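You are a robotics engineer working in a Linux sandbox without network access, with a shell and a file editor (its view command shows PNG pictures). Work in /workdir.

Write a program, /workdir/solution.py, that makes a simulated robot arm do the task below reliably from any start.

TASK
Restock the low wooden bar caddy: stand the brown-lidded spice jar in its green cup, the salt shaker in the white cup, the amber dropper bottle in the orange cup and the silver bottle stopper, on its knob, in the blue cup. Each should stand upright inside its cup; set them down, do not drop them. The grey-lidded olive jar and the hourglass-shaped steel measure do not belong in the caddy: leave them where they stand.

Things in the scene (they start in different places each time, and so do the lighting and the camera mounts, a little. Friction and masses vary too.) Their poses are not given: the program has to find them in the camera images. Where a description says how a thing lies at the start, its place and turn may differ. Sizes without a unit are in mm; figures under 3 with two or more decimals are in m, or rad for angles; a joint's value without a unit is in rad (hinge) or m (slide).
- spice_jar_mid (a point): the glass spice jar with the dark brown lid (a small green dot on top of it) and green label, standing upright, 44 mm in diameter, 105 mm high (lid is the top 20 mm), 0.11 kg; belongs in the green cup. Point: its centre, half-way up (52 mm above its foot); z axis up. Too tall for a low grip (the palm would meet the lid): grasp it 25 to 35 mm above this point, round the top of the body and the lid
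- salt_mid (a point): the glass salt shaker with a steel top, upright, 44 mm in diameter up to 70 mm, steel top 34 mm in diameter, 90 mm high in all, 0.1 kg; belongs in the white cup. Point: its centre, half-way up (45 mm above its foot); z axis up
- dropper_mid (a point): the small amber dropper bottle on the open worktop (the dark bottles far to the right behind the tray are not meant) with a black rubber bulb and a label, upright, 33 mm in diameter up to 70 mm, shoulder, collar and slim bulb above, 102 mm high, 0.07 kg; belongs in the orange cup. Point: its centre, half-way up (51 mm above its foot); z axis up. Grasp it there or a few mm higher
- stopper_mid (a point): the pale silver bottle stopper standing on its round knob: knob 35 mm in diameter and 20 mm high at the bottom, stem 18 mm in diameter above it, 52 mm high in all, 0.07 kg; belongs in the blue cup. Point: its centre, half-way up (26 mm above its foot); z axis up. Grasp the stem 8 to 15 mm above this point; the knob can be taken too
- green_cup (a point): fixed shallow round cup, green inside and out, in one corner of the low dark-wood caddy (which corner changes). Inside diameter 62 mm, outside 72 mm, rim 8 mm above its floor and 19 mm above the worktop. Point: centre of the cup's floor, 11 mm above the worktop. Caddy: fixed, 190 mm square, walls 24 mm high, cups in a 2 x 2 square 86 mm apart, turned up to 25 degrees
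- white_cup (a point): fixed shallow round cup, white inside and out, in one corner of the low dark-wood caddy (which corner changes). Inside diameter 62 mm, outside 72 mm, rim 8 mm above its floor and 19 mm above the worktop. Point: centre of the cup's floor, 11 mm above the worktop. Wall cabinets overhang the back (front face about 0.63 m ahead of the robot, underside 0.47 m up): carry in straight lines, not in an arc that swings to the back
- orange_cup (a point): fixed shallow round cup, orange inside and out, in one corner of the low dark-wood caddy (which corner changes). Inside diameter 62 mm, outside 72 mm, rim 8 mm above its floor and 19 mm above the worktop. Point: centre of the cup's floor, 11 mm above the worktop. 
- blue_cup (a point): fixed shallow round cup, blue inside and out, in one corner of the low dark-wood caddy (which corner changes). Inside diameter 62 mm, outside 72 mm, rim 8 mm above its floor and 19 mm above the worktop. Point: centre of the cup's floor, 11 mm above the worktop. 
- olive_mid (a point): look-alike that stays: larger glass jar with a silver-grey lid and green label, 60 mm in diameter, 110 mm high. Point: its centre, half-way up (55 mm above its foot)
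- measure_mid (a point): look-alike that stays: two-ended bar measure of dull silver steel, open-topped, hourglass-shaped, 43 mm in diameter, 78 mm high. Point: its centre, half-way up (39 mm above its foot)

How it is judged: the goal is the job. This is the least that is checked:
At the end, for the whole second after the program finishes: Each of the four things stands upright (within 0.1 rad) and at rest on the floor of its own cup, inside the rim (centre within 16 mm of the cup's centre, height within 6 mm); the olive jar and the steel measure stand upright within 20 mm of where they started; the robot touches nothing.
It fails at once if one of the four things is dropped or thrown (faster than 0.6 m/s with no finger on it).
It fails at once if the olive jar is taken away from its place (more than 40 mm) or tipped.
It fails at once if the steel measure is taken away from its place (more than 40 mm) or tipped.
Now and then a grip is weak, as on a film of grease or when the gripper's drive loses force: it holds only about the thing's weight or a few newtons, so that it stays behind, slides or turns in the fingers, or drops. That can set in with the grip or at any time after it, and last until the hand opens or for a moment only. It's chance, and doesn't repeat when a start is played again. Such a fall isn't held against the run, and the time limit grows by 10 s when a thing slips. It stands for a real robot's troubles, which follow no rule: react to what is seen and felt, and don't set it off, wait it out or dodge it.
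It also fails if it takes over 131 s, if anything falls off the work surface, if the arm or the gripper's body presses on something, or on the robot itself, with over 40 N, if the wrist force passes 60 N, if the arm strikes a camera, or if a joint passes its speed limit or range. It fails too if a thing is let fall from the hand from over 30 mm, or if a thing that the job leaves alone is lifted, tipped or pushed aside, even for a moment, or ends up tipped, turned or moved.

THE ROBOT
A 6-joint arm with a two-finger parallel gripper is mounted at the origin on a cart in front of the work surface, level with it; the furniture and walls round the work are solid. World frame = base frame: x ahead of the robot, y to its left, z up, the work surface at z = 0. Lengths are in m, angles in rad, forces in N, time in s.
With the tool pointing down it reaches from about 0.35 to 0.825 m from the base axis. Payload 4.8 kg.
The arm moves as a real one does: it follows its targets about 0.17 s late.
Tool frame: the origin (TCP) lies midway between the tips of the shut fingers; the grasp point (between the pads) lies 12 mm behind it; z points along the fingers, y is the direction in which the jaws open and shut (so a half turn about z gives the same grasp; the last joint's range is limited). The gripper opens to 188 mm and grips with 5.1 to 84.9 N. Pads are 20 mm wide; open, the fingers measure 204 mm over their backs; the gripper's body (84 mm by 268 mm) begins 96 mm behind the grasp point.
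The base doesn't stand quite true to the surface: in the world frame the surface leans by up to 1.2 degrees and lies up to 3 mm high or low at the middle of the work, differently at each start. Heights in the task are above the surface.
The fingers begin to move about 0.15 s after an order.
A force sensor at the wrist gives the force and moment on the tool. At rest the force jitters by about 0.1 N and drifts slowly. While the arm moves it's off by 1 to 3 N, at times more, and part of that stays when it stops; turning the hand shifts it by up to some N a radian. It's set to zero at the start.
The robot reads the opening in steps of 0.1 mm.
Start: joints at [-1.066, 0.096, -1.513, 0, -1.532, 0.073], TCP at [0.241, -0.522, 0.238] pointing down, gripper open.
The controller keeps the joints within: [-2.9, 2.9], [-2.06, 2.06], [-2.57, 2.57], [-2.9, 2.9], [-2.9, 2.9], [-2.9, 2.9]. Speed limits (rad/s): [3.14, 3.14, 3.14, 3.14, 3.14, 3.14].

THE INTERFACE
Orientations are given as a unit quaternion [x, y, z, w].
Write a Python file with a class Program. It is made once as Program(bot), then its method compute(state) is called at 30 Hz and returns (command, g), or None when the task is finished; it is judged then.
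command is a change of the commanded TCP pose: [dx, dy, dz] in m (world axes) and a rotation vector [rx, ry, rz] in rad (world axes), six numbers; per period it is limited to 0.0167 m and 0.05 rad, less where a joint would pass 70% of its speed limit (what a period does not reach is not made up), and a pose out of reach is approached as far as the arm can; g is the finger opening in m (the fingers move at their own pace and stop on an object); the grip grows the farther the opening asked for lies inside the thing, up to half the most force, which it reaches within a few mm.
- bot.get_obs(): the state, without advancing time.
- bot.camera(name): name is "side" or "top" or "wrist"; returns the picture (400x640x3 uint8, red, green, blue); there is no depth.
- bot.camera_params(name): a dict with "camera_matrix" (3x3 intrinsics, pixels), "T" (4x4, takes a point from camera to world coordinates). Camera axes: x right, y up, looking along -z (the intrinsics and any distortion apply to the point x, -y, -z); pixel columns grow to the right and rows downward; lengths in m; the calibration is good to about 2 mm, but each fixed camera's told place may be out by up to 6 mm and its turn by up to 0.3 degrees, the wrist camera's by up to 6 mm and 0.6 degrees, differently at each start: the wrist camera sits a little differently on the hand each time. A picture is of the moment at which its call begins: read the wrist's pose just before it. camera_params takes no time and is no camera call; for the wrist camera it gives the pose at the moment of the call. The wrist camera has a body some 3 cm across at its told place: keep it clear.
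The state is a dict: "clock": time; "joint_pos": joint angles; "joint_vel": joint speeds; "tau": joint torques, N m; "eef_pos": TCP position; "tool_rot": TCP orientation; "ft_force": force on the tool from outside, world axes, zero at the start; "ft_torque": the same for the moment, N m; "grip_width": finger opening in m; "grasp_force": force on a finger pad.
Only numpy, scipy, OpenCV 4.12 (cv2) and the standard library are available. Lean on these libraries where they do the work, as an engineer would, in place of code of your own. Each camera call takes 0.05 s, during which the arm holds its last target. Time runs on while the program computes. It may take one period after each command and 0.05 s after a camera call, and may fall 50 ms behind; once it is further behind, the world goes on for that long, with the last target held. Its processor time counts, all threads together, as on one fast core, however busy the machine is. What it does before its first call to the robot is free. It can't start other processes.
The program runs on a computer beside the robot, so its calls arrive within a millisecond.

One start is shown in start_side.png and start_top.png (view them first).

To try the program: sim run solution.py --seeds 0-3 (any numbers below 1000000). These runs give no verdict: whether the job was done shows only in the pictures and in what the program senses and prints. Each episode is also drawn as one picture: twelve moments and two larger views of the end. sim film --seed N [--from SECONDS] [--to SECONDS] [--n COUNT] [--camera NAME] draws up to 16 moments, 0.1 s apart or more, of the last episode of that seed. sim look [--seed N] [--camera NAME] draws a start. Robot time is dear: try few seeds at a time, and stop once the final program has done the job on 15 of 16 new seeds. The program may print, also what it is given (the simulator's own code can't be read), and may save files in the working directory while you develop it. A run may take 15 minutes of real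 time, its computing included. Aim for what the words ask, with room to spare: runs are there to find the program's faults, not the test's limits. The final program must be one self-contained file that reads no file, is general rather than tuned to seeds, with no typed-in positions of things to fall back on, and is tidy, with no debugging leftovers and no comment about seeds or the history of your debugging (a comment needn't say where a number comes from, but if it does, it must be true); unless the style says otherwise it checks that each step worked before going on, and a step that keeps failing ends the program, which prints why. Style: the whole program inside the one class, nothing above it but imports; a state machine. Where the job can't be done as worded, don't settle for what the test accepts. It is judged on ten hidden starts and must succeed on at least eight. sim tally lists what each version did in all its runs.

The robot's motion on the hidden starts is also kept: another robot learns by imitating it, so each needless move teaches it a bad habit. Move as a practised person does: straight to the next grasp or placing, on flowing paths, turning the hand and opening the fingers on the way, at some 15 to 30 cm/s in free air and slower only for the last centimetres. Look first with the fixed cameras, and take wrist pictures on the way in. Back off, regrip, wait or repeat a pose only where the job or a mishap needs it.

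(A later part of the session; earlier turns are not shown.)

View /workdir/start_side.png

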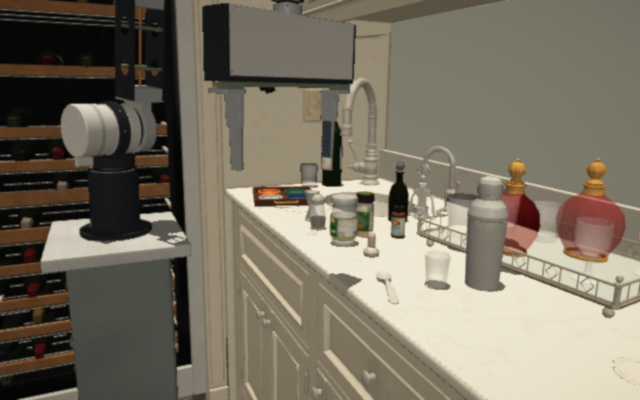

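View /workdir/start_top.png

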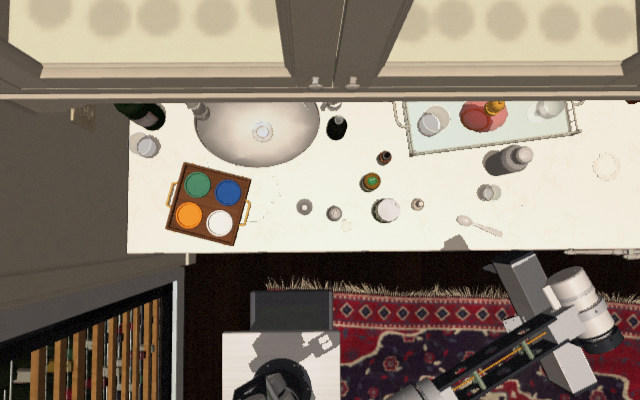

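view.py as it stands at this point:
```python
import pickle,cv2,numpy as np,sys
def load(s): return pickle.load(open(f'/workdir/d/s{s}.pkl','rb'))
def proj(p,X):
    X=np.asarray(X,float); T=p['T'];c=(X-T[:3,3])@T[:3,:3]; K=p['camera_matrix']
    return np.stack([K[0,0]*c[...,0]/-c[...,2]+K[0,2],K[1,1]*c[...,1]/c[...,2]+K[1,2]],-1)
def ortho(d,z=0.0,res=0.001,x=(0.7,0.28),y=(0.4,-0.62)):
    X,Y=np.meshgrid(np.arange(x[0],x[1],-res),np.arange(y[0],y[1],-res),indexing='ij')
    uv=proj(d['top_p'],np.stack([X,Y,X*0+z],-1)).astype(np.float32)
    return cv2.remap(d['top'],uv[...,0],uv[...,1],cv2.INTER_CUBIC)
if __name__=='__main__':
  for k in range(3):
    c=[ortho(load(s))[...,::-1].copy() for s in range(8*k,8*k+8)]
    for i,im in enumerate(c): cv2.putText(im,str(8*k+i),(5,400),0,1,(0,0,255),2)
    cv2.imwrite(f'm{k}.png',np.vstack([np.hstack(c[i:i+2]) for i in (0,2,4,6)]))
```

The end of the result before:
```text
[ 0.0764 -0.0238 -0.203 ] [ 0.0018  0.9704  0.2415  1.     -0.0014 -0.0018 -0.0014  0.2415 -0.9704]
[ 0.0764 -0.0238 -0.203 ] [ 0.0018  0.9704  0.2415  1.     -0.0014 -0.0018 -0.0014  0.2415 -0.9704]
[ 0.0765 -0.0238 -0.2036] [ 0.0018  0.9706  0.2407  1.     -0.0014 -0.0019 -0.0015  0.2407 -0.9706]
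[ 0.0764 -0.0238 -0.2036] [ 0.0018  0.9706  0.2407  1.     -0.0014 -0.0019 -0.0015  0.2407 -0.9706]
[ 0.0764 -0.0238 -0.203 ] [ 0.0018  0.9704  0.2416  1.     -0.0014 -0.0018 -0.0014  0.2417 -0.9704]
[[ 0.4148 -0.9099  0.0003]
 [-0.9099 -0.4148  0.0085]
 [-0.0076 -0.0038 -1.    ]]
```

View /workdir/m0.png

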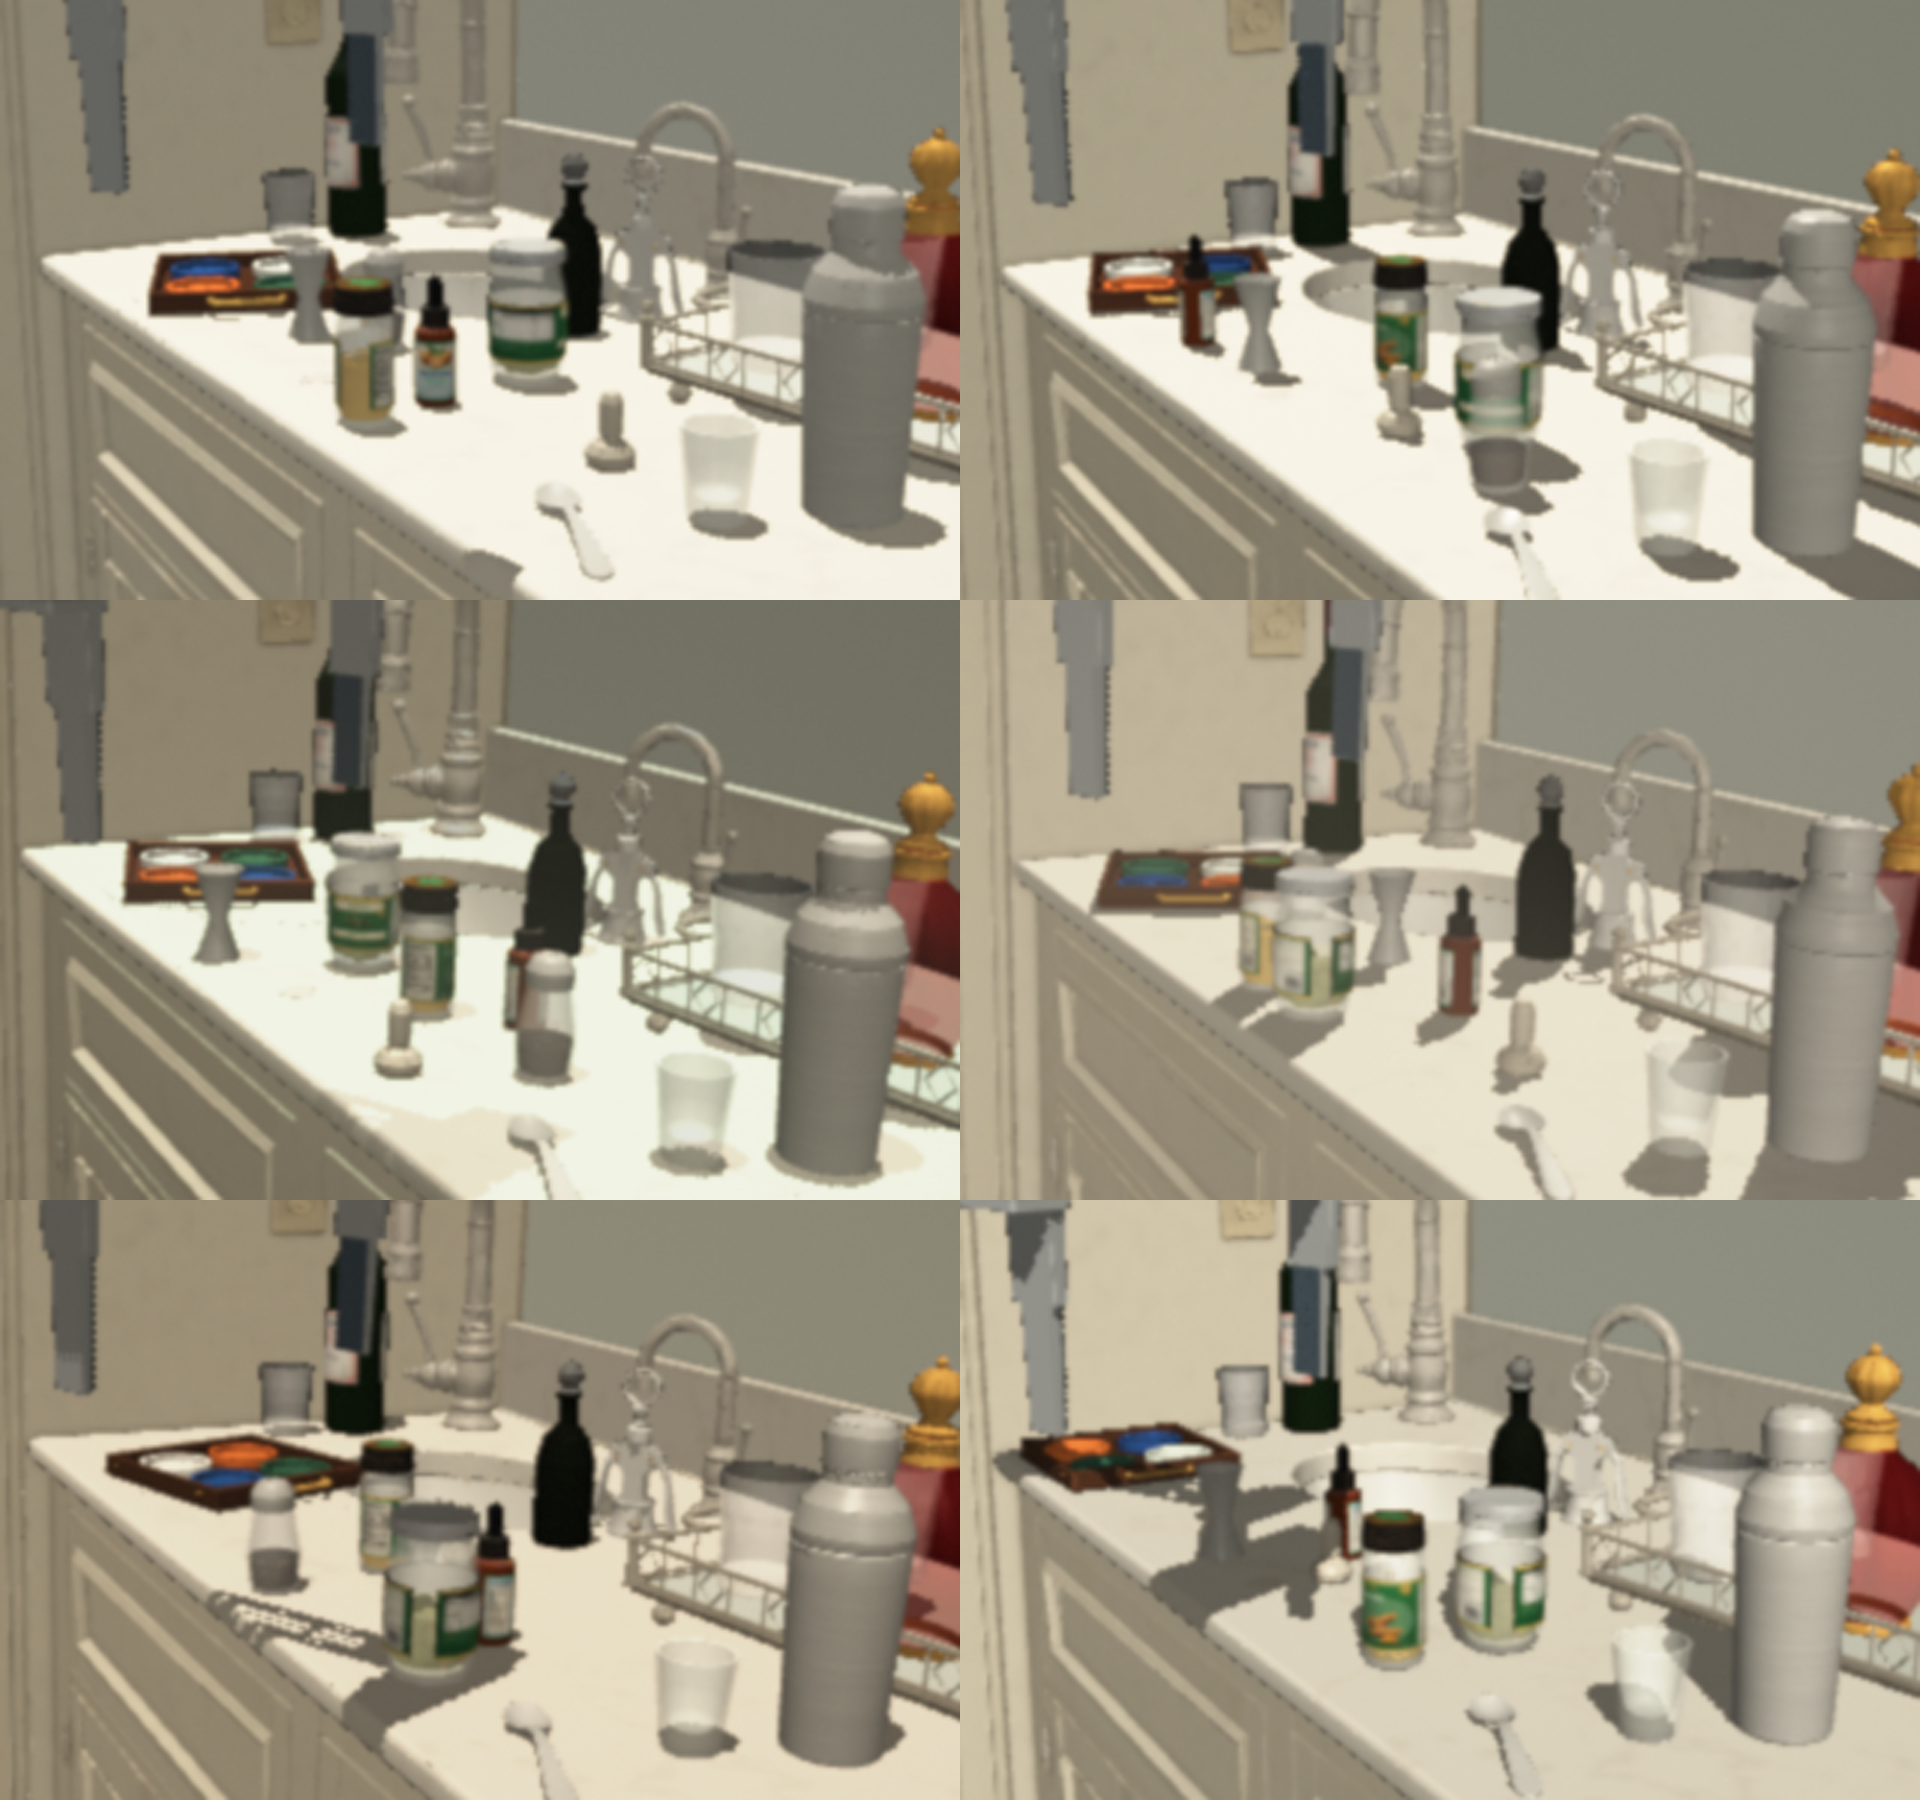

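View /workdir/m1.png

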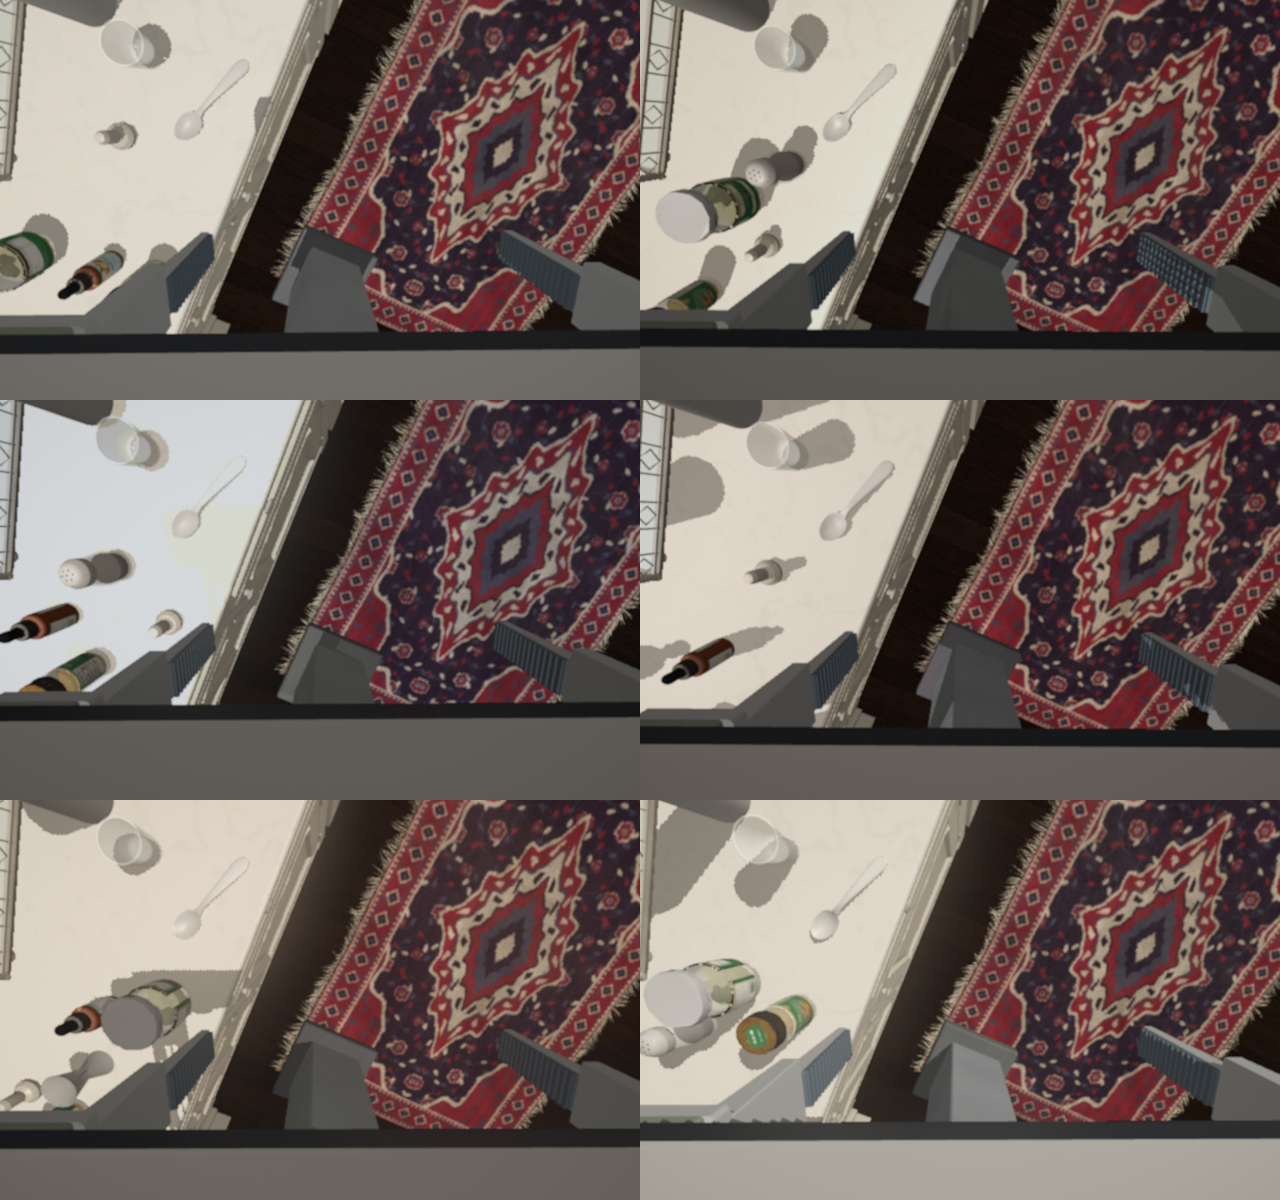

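```bash
cd /workdir; python3 -c "
from view import *
from scipy.spatial.transform import Rotation as R
d=load(4)
cv2.imwrite('m0.png',np.vstack([cv2.resize(d[c][...,::-1],None,fx=2.5,fy=2.5,interpolation=cv2.INTER_CUBIC) for c in ('top','side')]))
ims=[]
for s in (0,4,20,11):
    d=load(s);st=d['st'];Rt=R.from_quat(st['tool_rot']).as_matrix()
    im=cv2.resize(d['wrist'][...,::-1],None,fx=3,fy=3,interpolation=cv2.INTER_CUBIC)
    for x in(-.01,.01):
      for y in (-.094,.094,-.102,.102):
        for z in (0,-.024,-.05):
          u=proj(d['wrist_p'],st['eef_pos']+Rt@[x,y,z]); cv2.circle(im,tuple(int(v) for v in (u+.5)*3),3,(0,255,0),-1)
    ims.append(im[620:1100])
cv2.imwrite('m1.png',np.vstack(ims))
"
```

View /workdir/m0.png

View /workdir/m1.png

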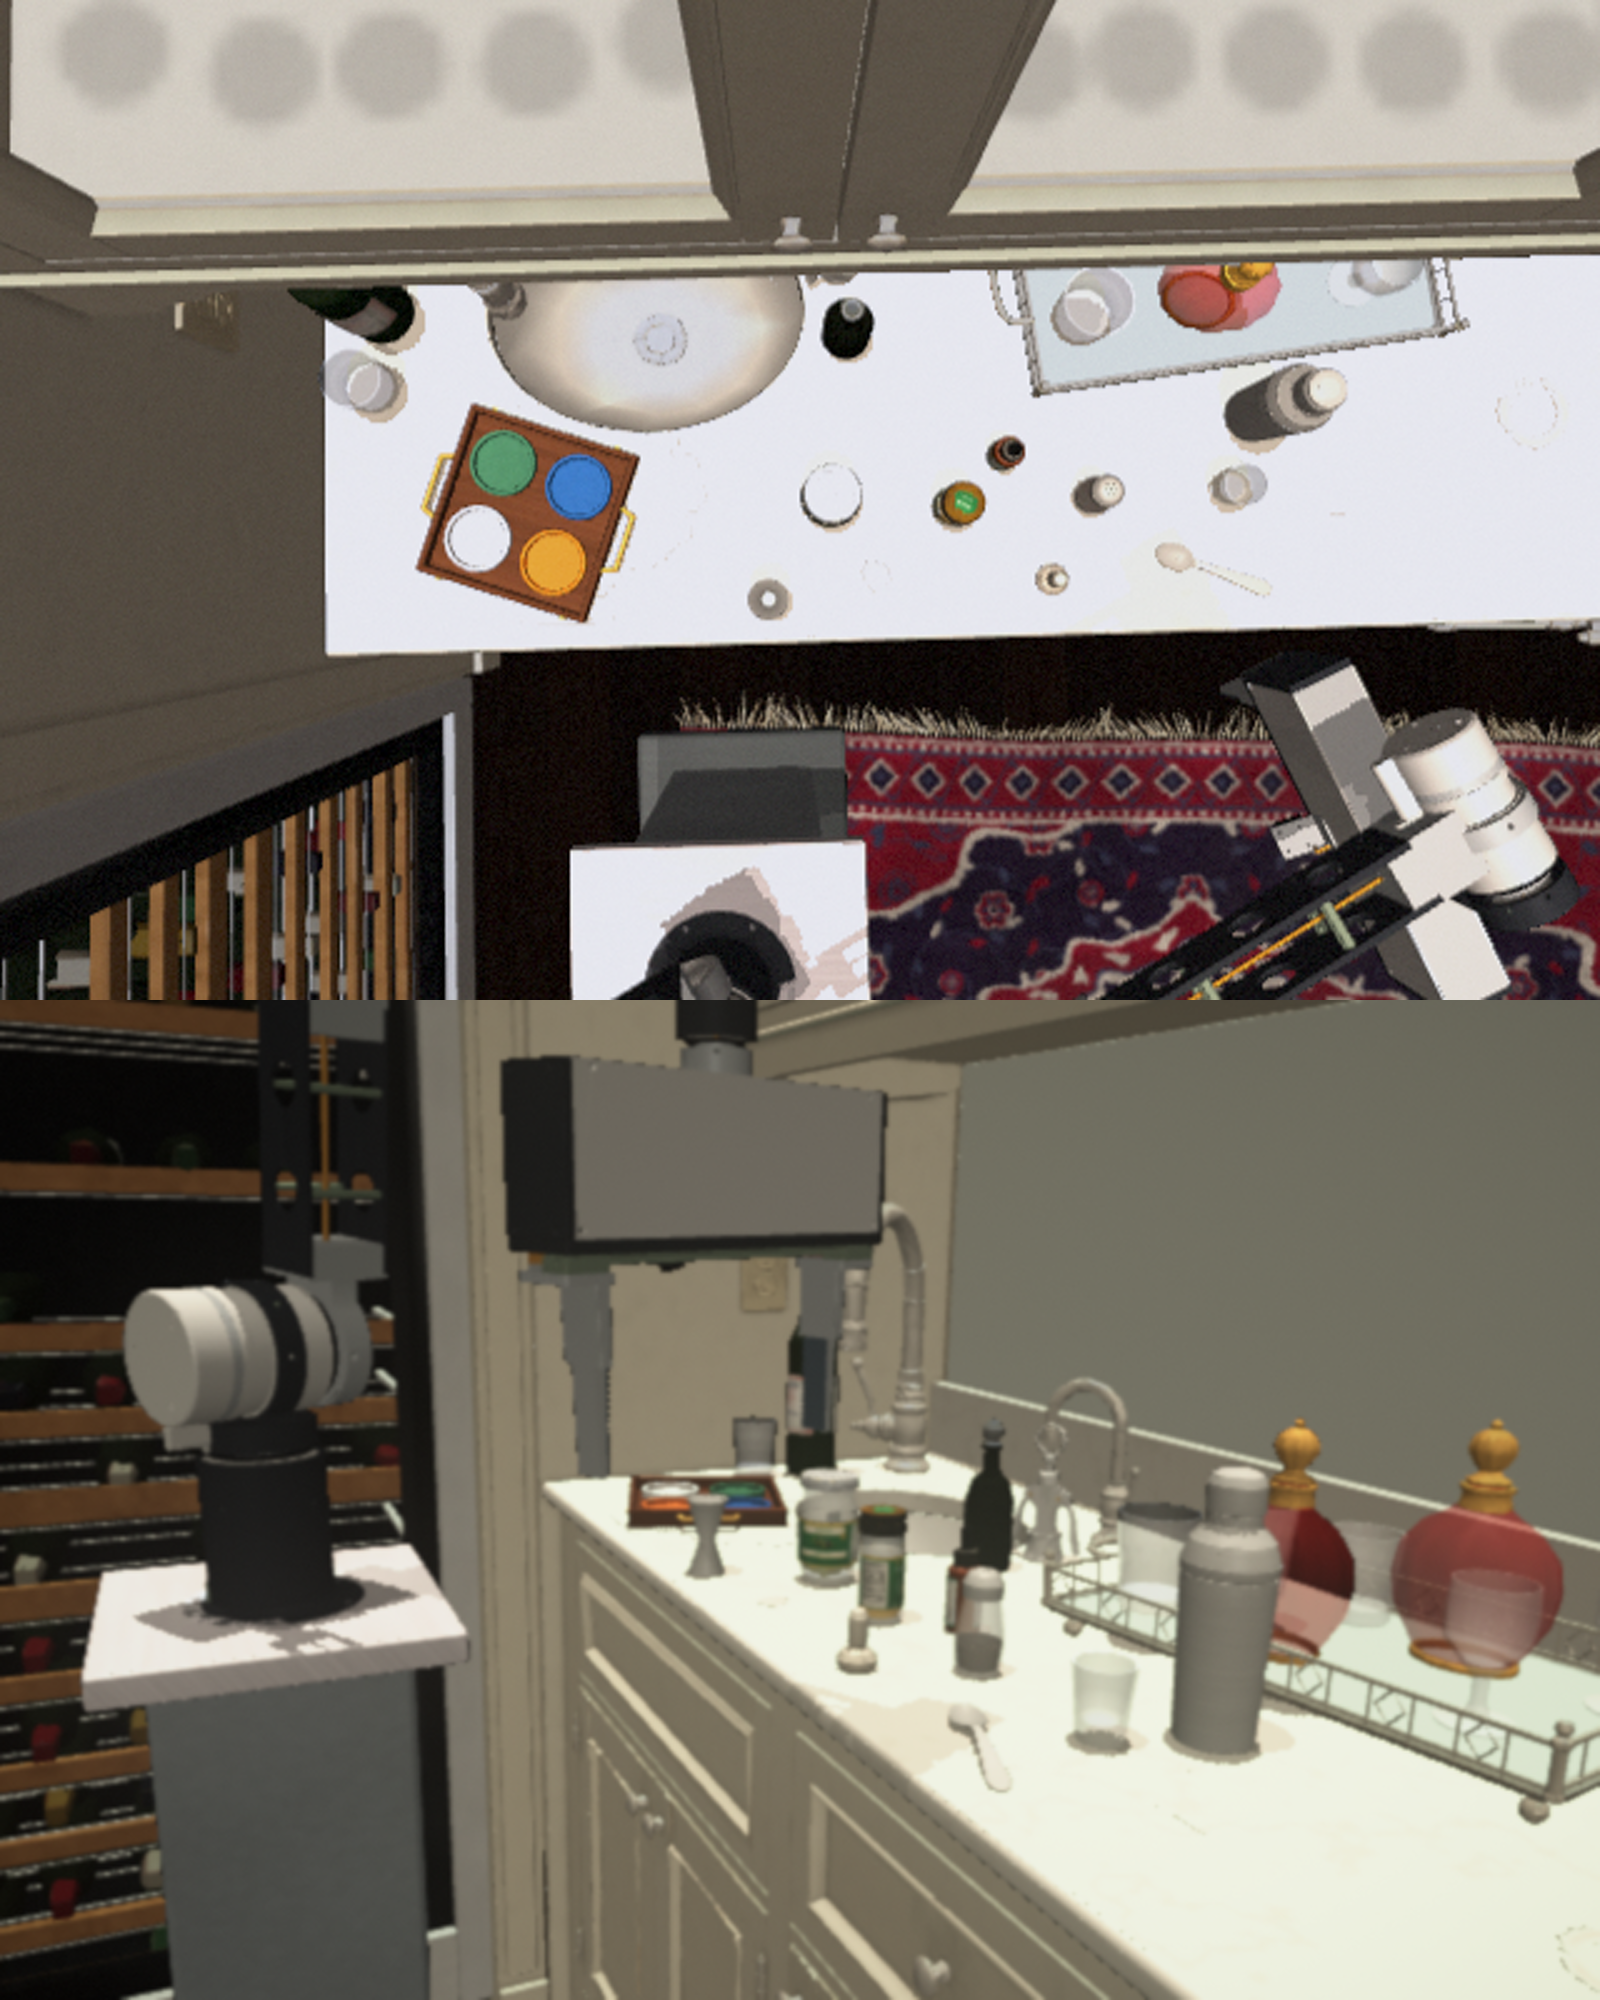

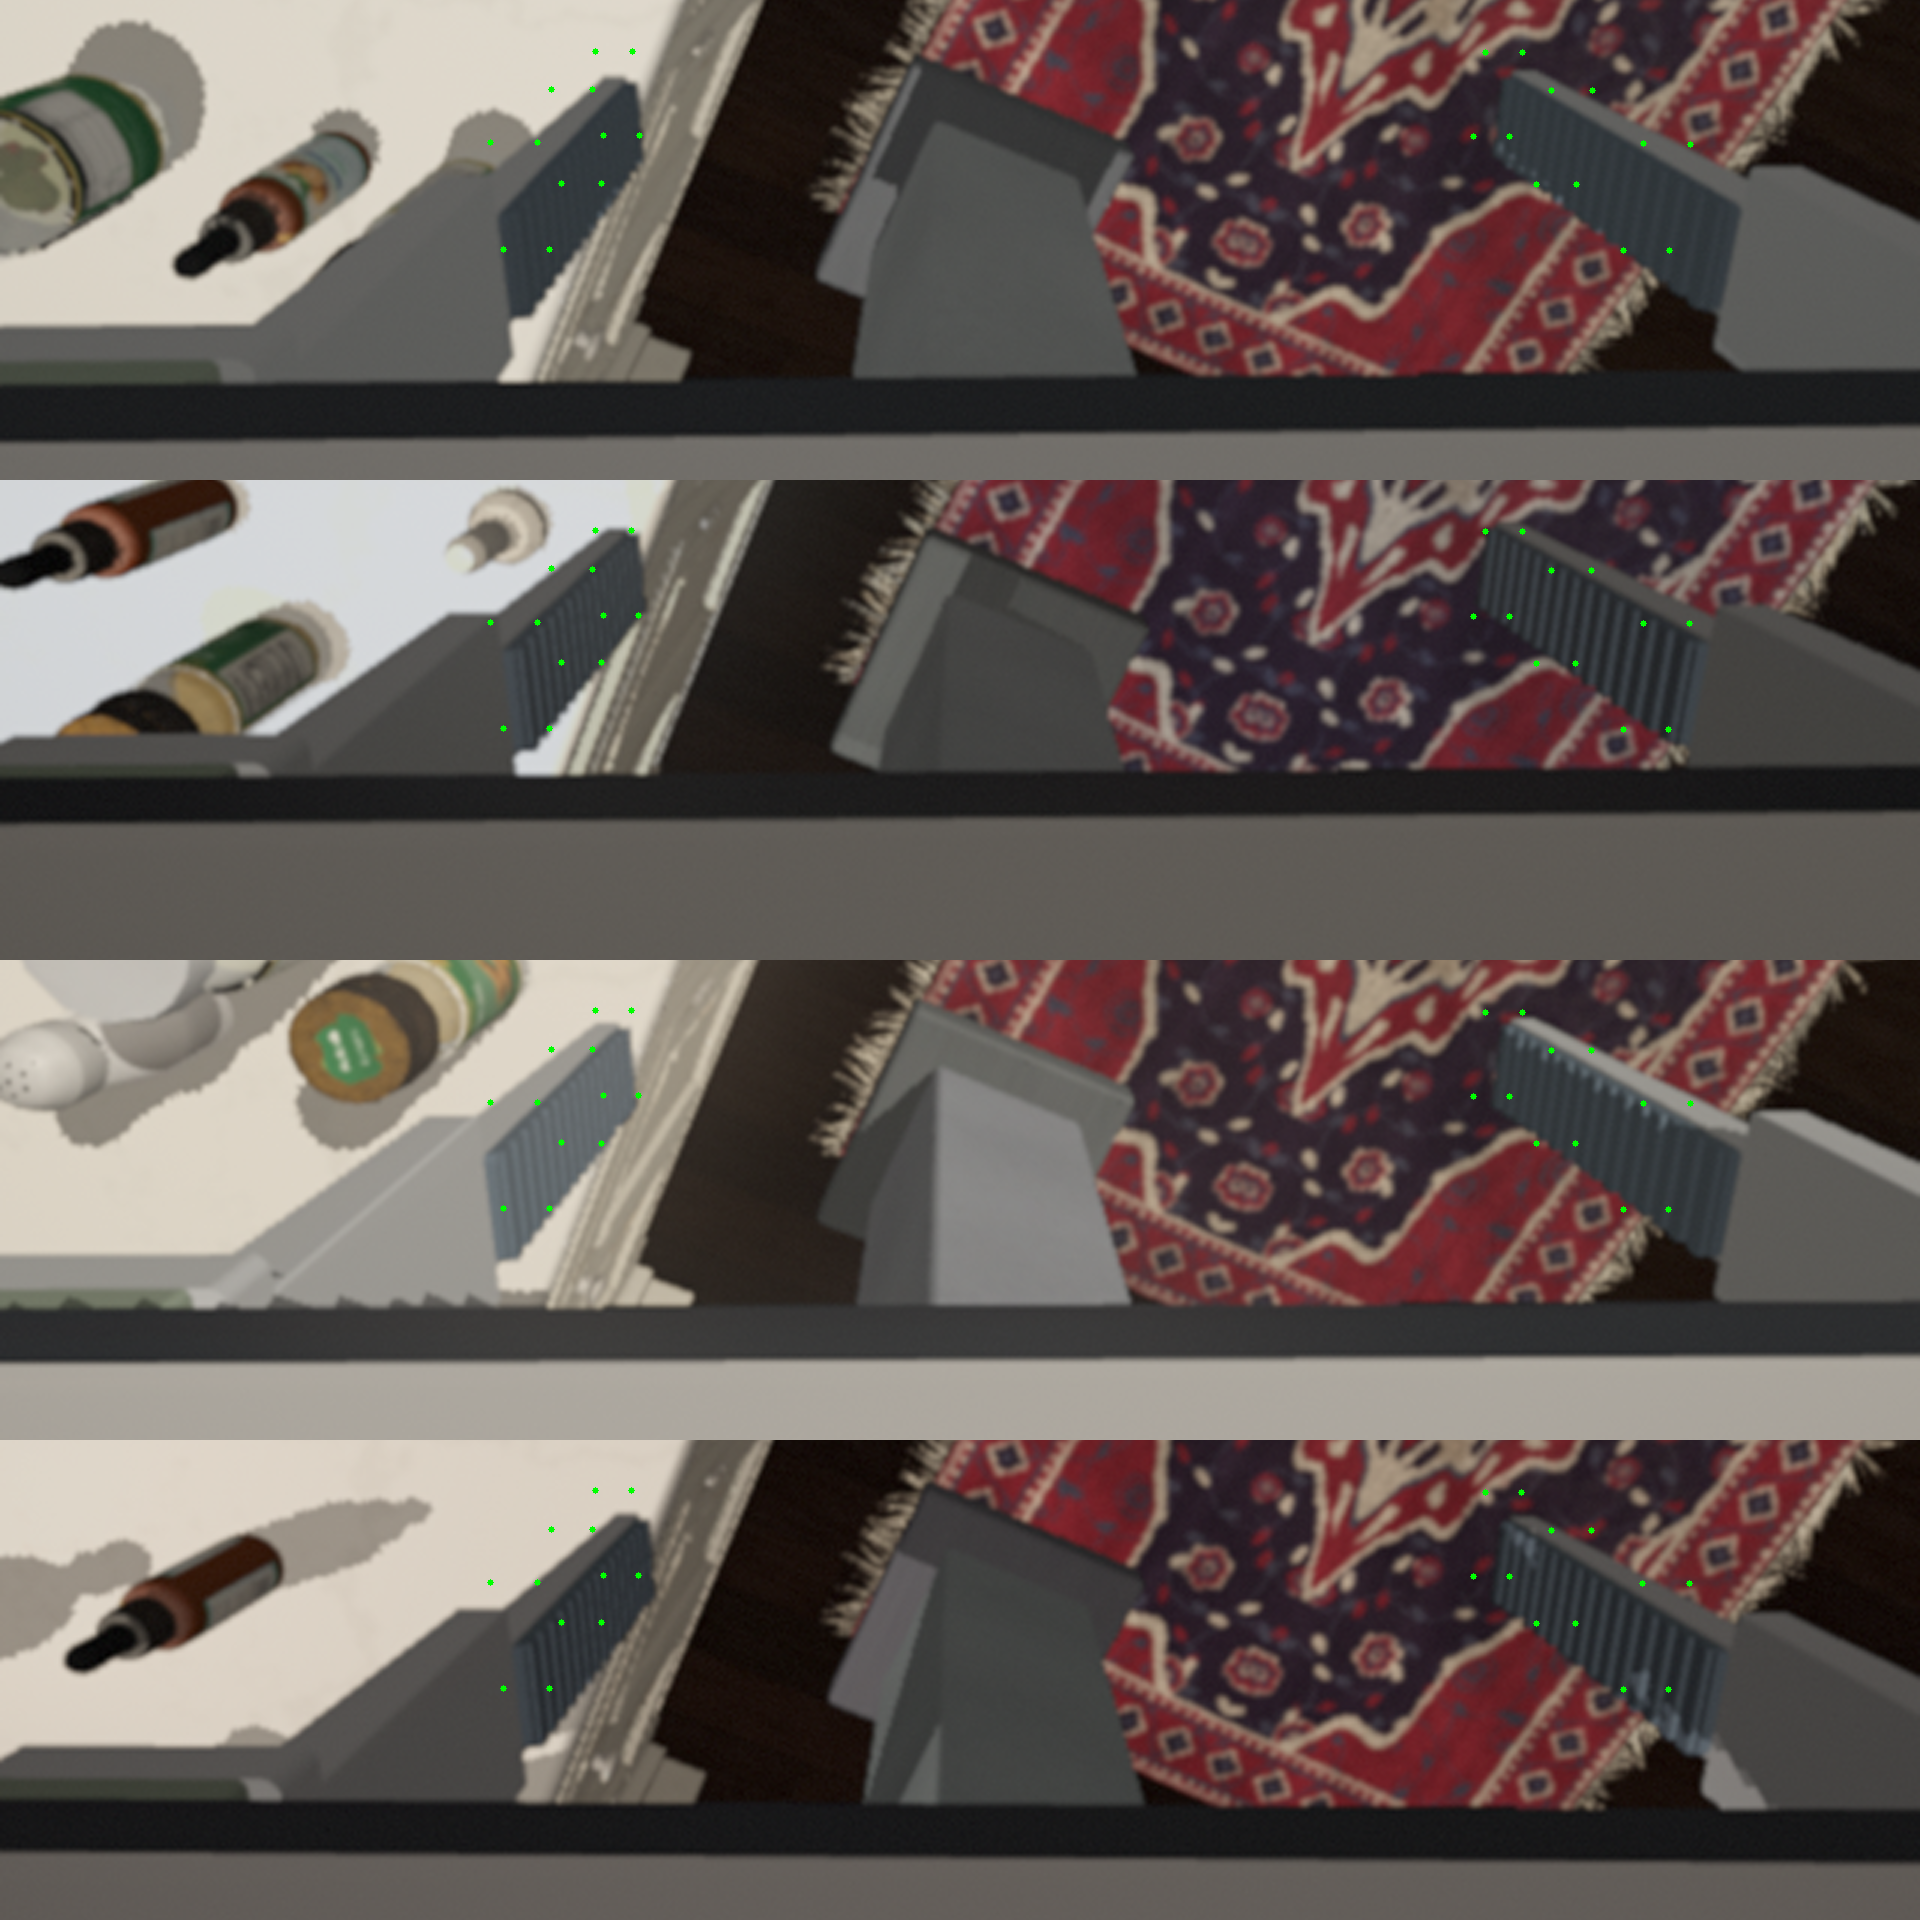

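```bash
cd /workdir; cat >> view.py <<'E'
def ray(p,uv):
    K=p['camera_matrix'];v=np.array([(uv[0]-K[0,2])/K[0,0],-(uv[1]-K[1,2])/K[1,1],-1]);v=p['T'][:3,:3]@v
    return p['T'][:3,3],v/np.linalg.norm(v)
def atz(p,uv,z):
    o,v=ray(p,uv);return o+v*(z-o[2])/v[2]
def tri(obs):
    A=np.zeros((3,3));b=np.zeros(3)
    for p,uv in obs:
        o,v=ray(p,uv);M=np.eye(3)-np.outer(v,v);A+=M;b+=M@o
    return np.linalg.solve(A,b)
E
python3 -c "
from view import *
np.set_printoptions(precision=3,suppress=True)
d=load(4);t=d['top_p'];s=d['side_p']
f=lambda a,b:tri([(t,np.array(a)/2.5-.3),(s,(np.array(b)-[0,1000])/2.5-.3)])
print('bottle',f((853,309),(994,1420)));print('shaker',f((1325,387),(1237,1470)));print('shot',f((1243,483),(1105,1662)))
print('glassL',f((350,378),(755,1420)));print('faucet',f((510,303),(856,1340)));print('dec',f((1250,265),(1298,1425)));print('tumbler',f((1104,298),(1160,1512)))
print('wine foot',atz(t,(385/2.5,315/2.5),0));print('wall',atz(t,(326/2.5,500/2.5),0),'edge',atz(t,(320,642/2.5),0))
print('cab',atz(t,(800/2.5,275/2.5),.47),atz(t,(800/2.5,275/2.5),.43), 'knob',[atz(t,(792/2.5,247/2.5),z) for z in(.5,.55,.6)])
print('tray',atz(t,(1037/2.5,393/2.5),.04))
print(d['st']['eef_pos'])
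for z in (.5,.55,.6,.65): print(z,atz(t,(1480/2.5,810/2.5),z),atz(t,(1430/2.5,735/2.5),z),atz(t,(1535/2.5,905/2.5),z))
o,v=ray(s,(950/2.5,60/2.5))
for u in ((1000,55),(1200,18),(1100,37)):
    o,v=ray(s,np.array(u)/2.5);print(o+v*(.47-o[2])/v[2])
for u in ((760,50),(900,12),(780,78),(960,40)):
    o,v=ray(s,np.array(u)/2.5);print(o+v*(.63-o[0])/v[0])
"
```

```text
bottle [ 0.696 -0.156  0.159]
shaker [ 0.599 -0.597  0.2  ]
shot [ 0.518 -0.567  0.06 ]
glassL [0.653 0.364 0.079]
faucet [0.702 0.168 0.21 ]
dec [ 0.719 -0.531  0.211]
tumbler [ 0.704 -0.411  0.117]
wine foot [0.731 0.35  0.   ]
wall [0.53  0.418 0.   ] edge [ 0.358 -0.094  0.   ]
cab [ 0.657 -0.095  0.47 ] [ 0.666 -0.096  0.43 ] knob [array([ 0.67 , -0.089,  0.5  ]), array([ 0.658, -0.088,  0.55 ]), array([ 0.645, -0.087,  0.6  ])]
tray [ 0.618 -0.356  0.04 ]
[ 0.24  -0.521  0.232]
0.5 [ 0.262 -0.552  0.5  ] [ 0.314 -0.521  0.5  ] [ 0.195 -0.587  0.5  ]
0.55 [ 0.272 -0.525  0.55 ] [ 0.322 -0.495  0.55 ] [ 0.21  -0.557  0.55 ]
0.6 [ 0.283 -0.497  0.6  ] [ 0.33  -0.469  0.6  ] [ 0.225 -0.528  0.6  ]
0.65 [ 0.294 -0.47   0.65 ] [ 0.338 -0.444  0.65 ] [ 0.24  -0.498  0.65 ]
[ 0.411 -0.566  0.47 ]
[ 0.402 -0.748  0.47 ]
[ 0.407 -0.666  0.47 ]
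[0.63  0.293 0.566]
[ 0.63 -0.06  0.57]
[0.63  0.232 0.528]
[ 0.63  -0.176  0.531]
```

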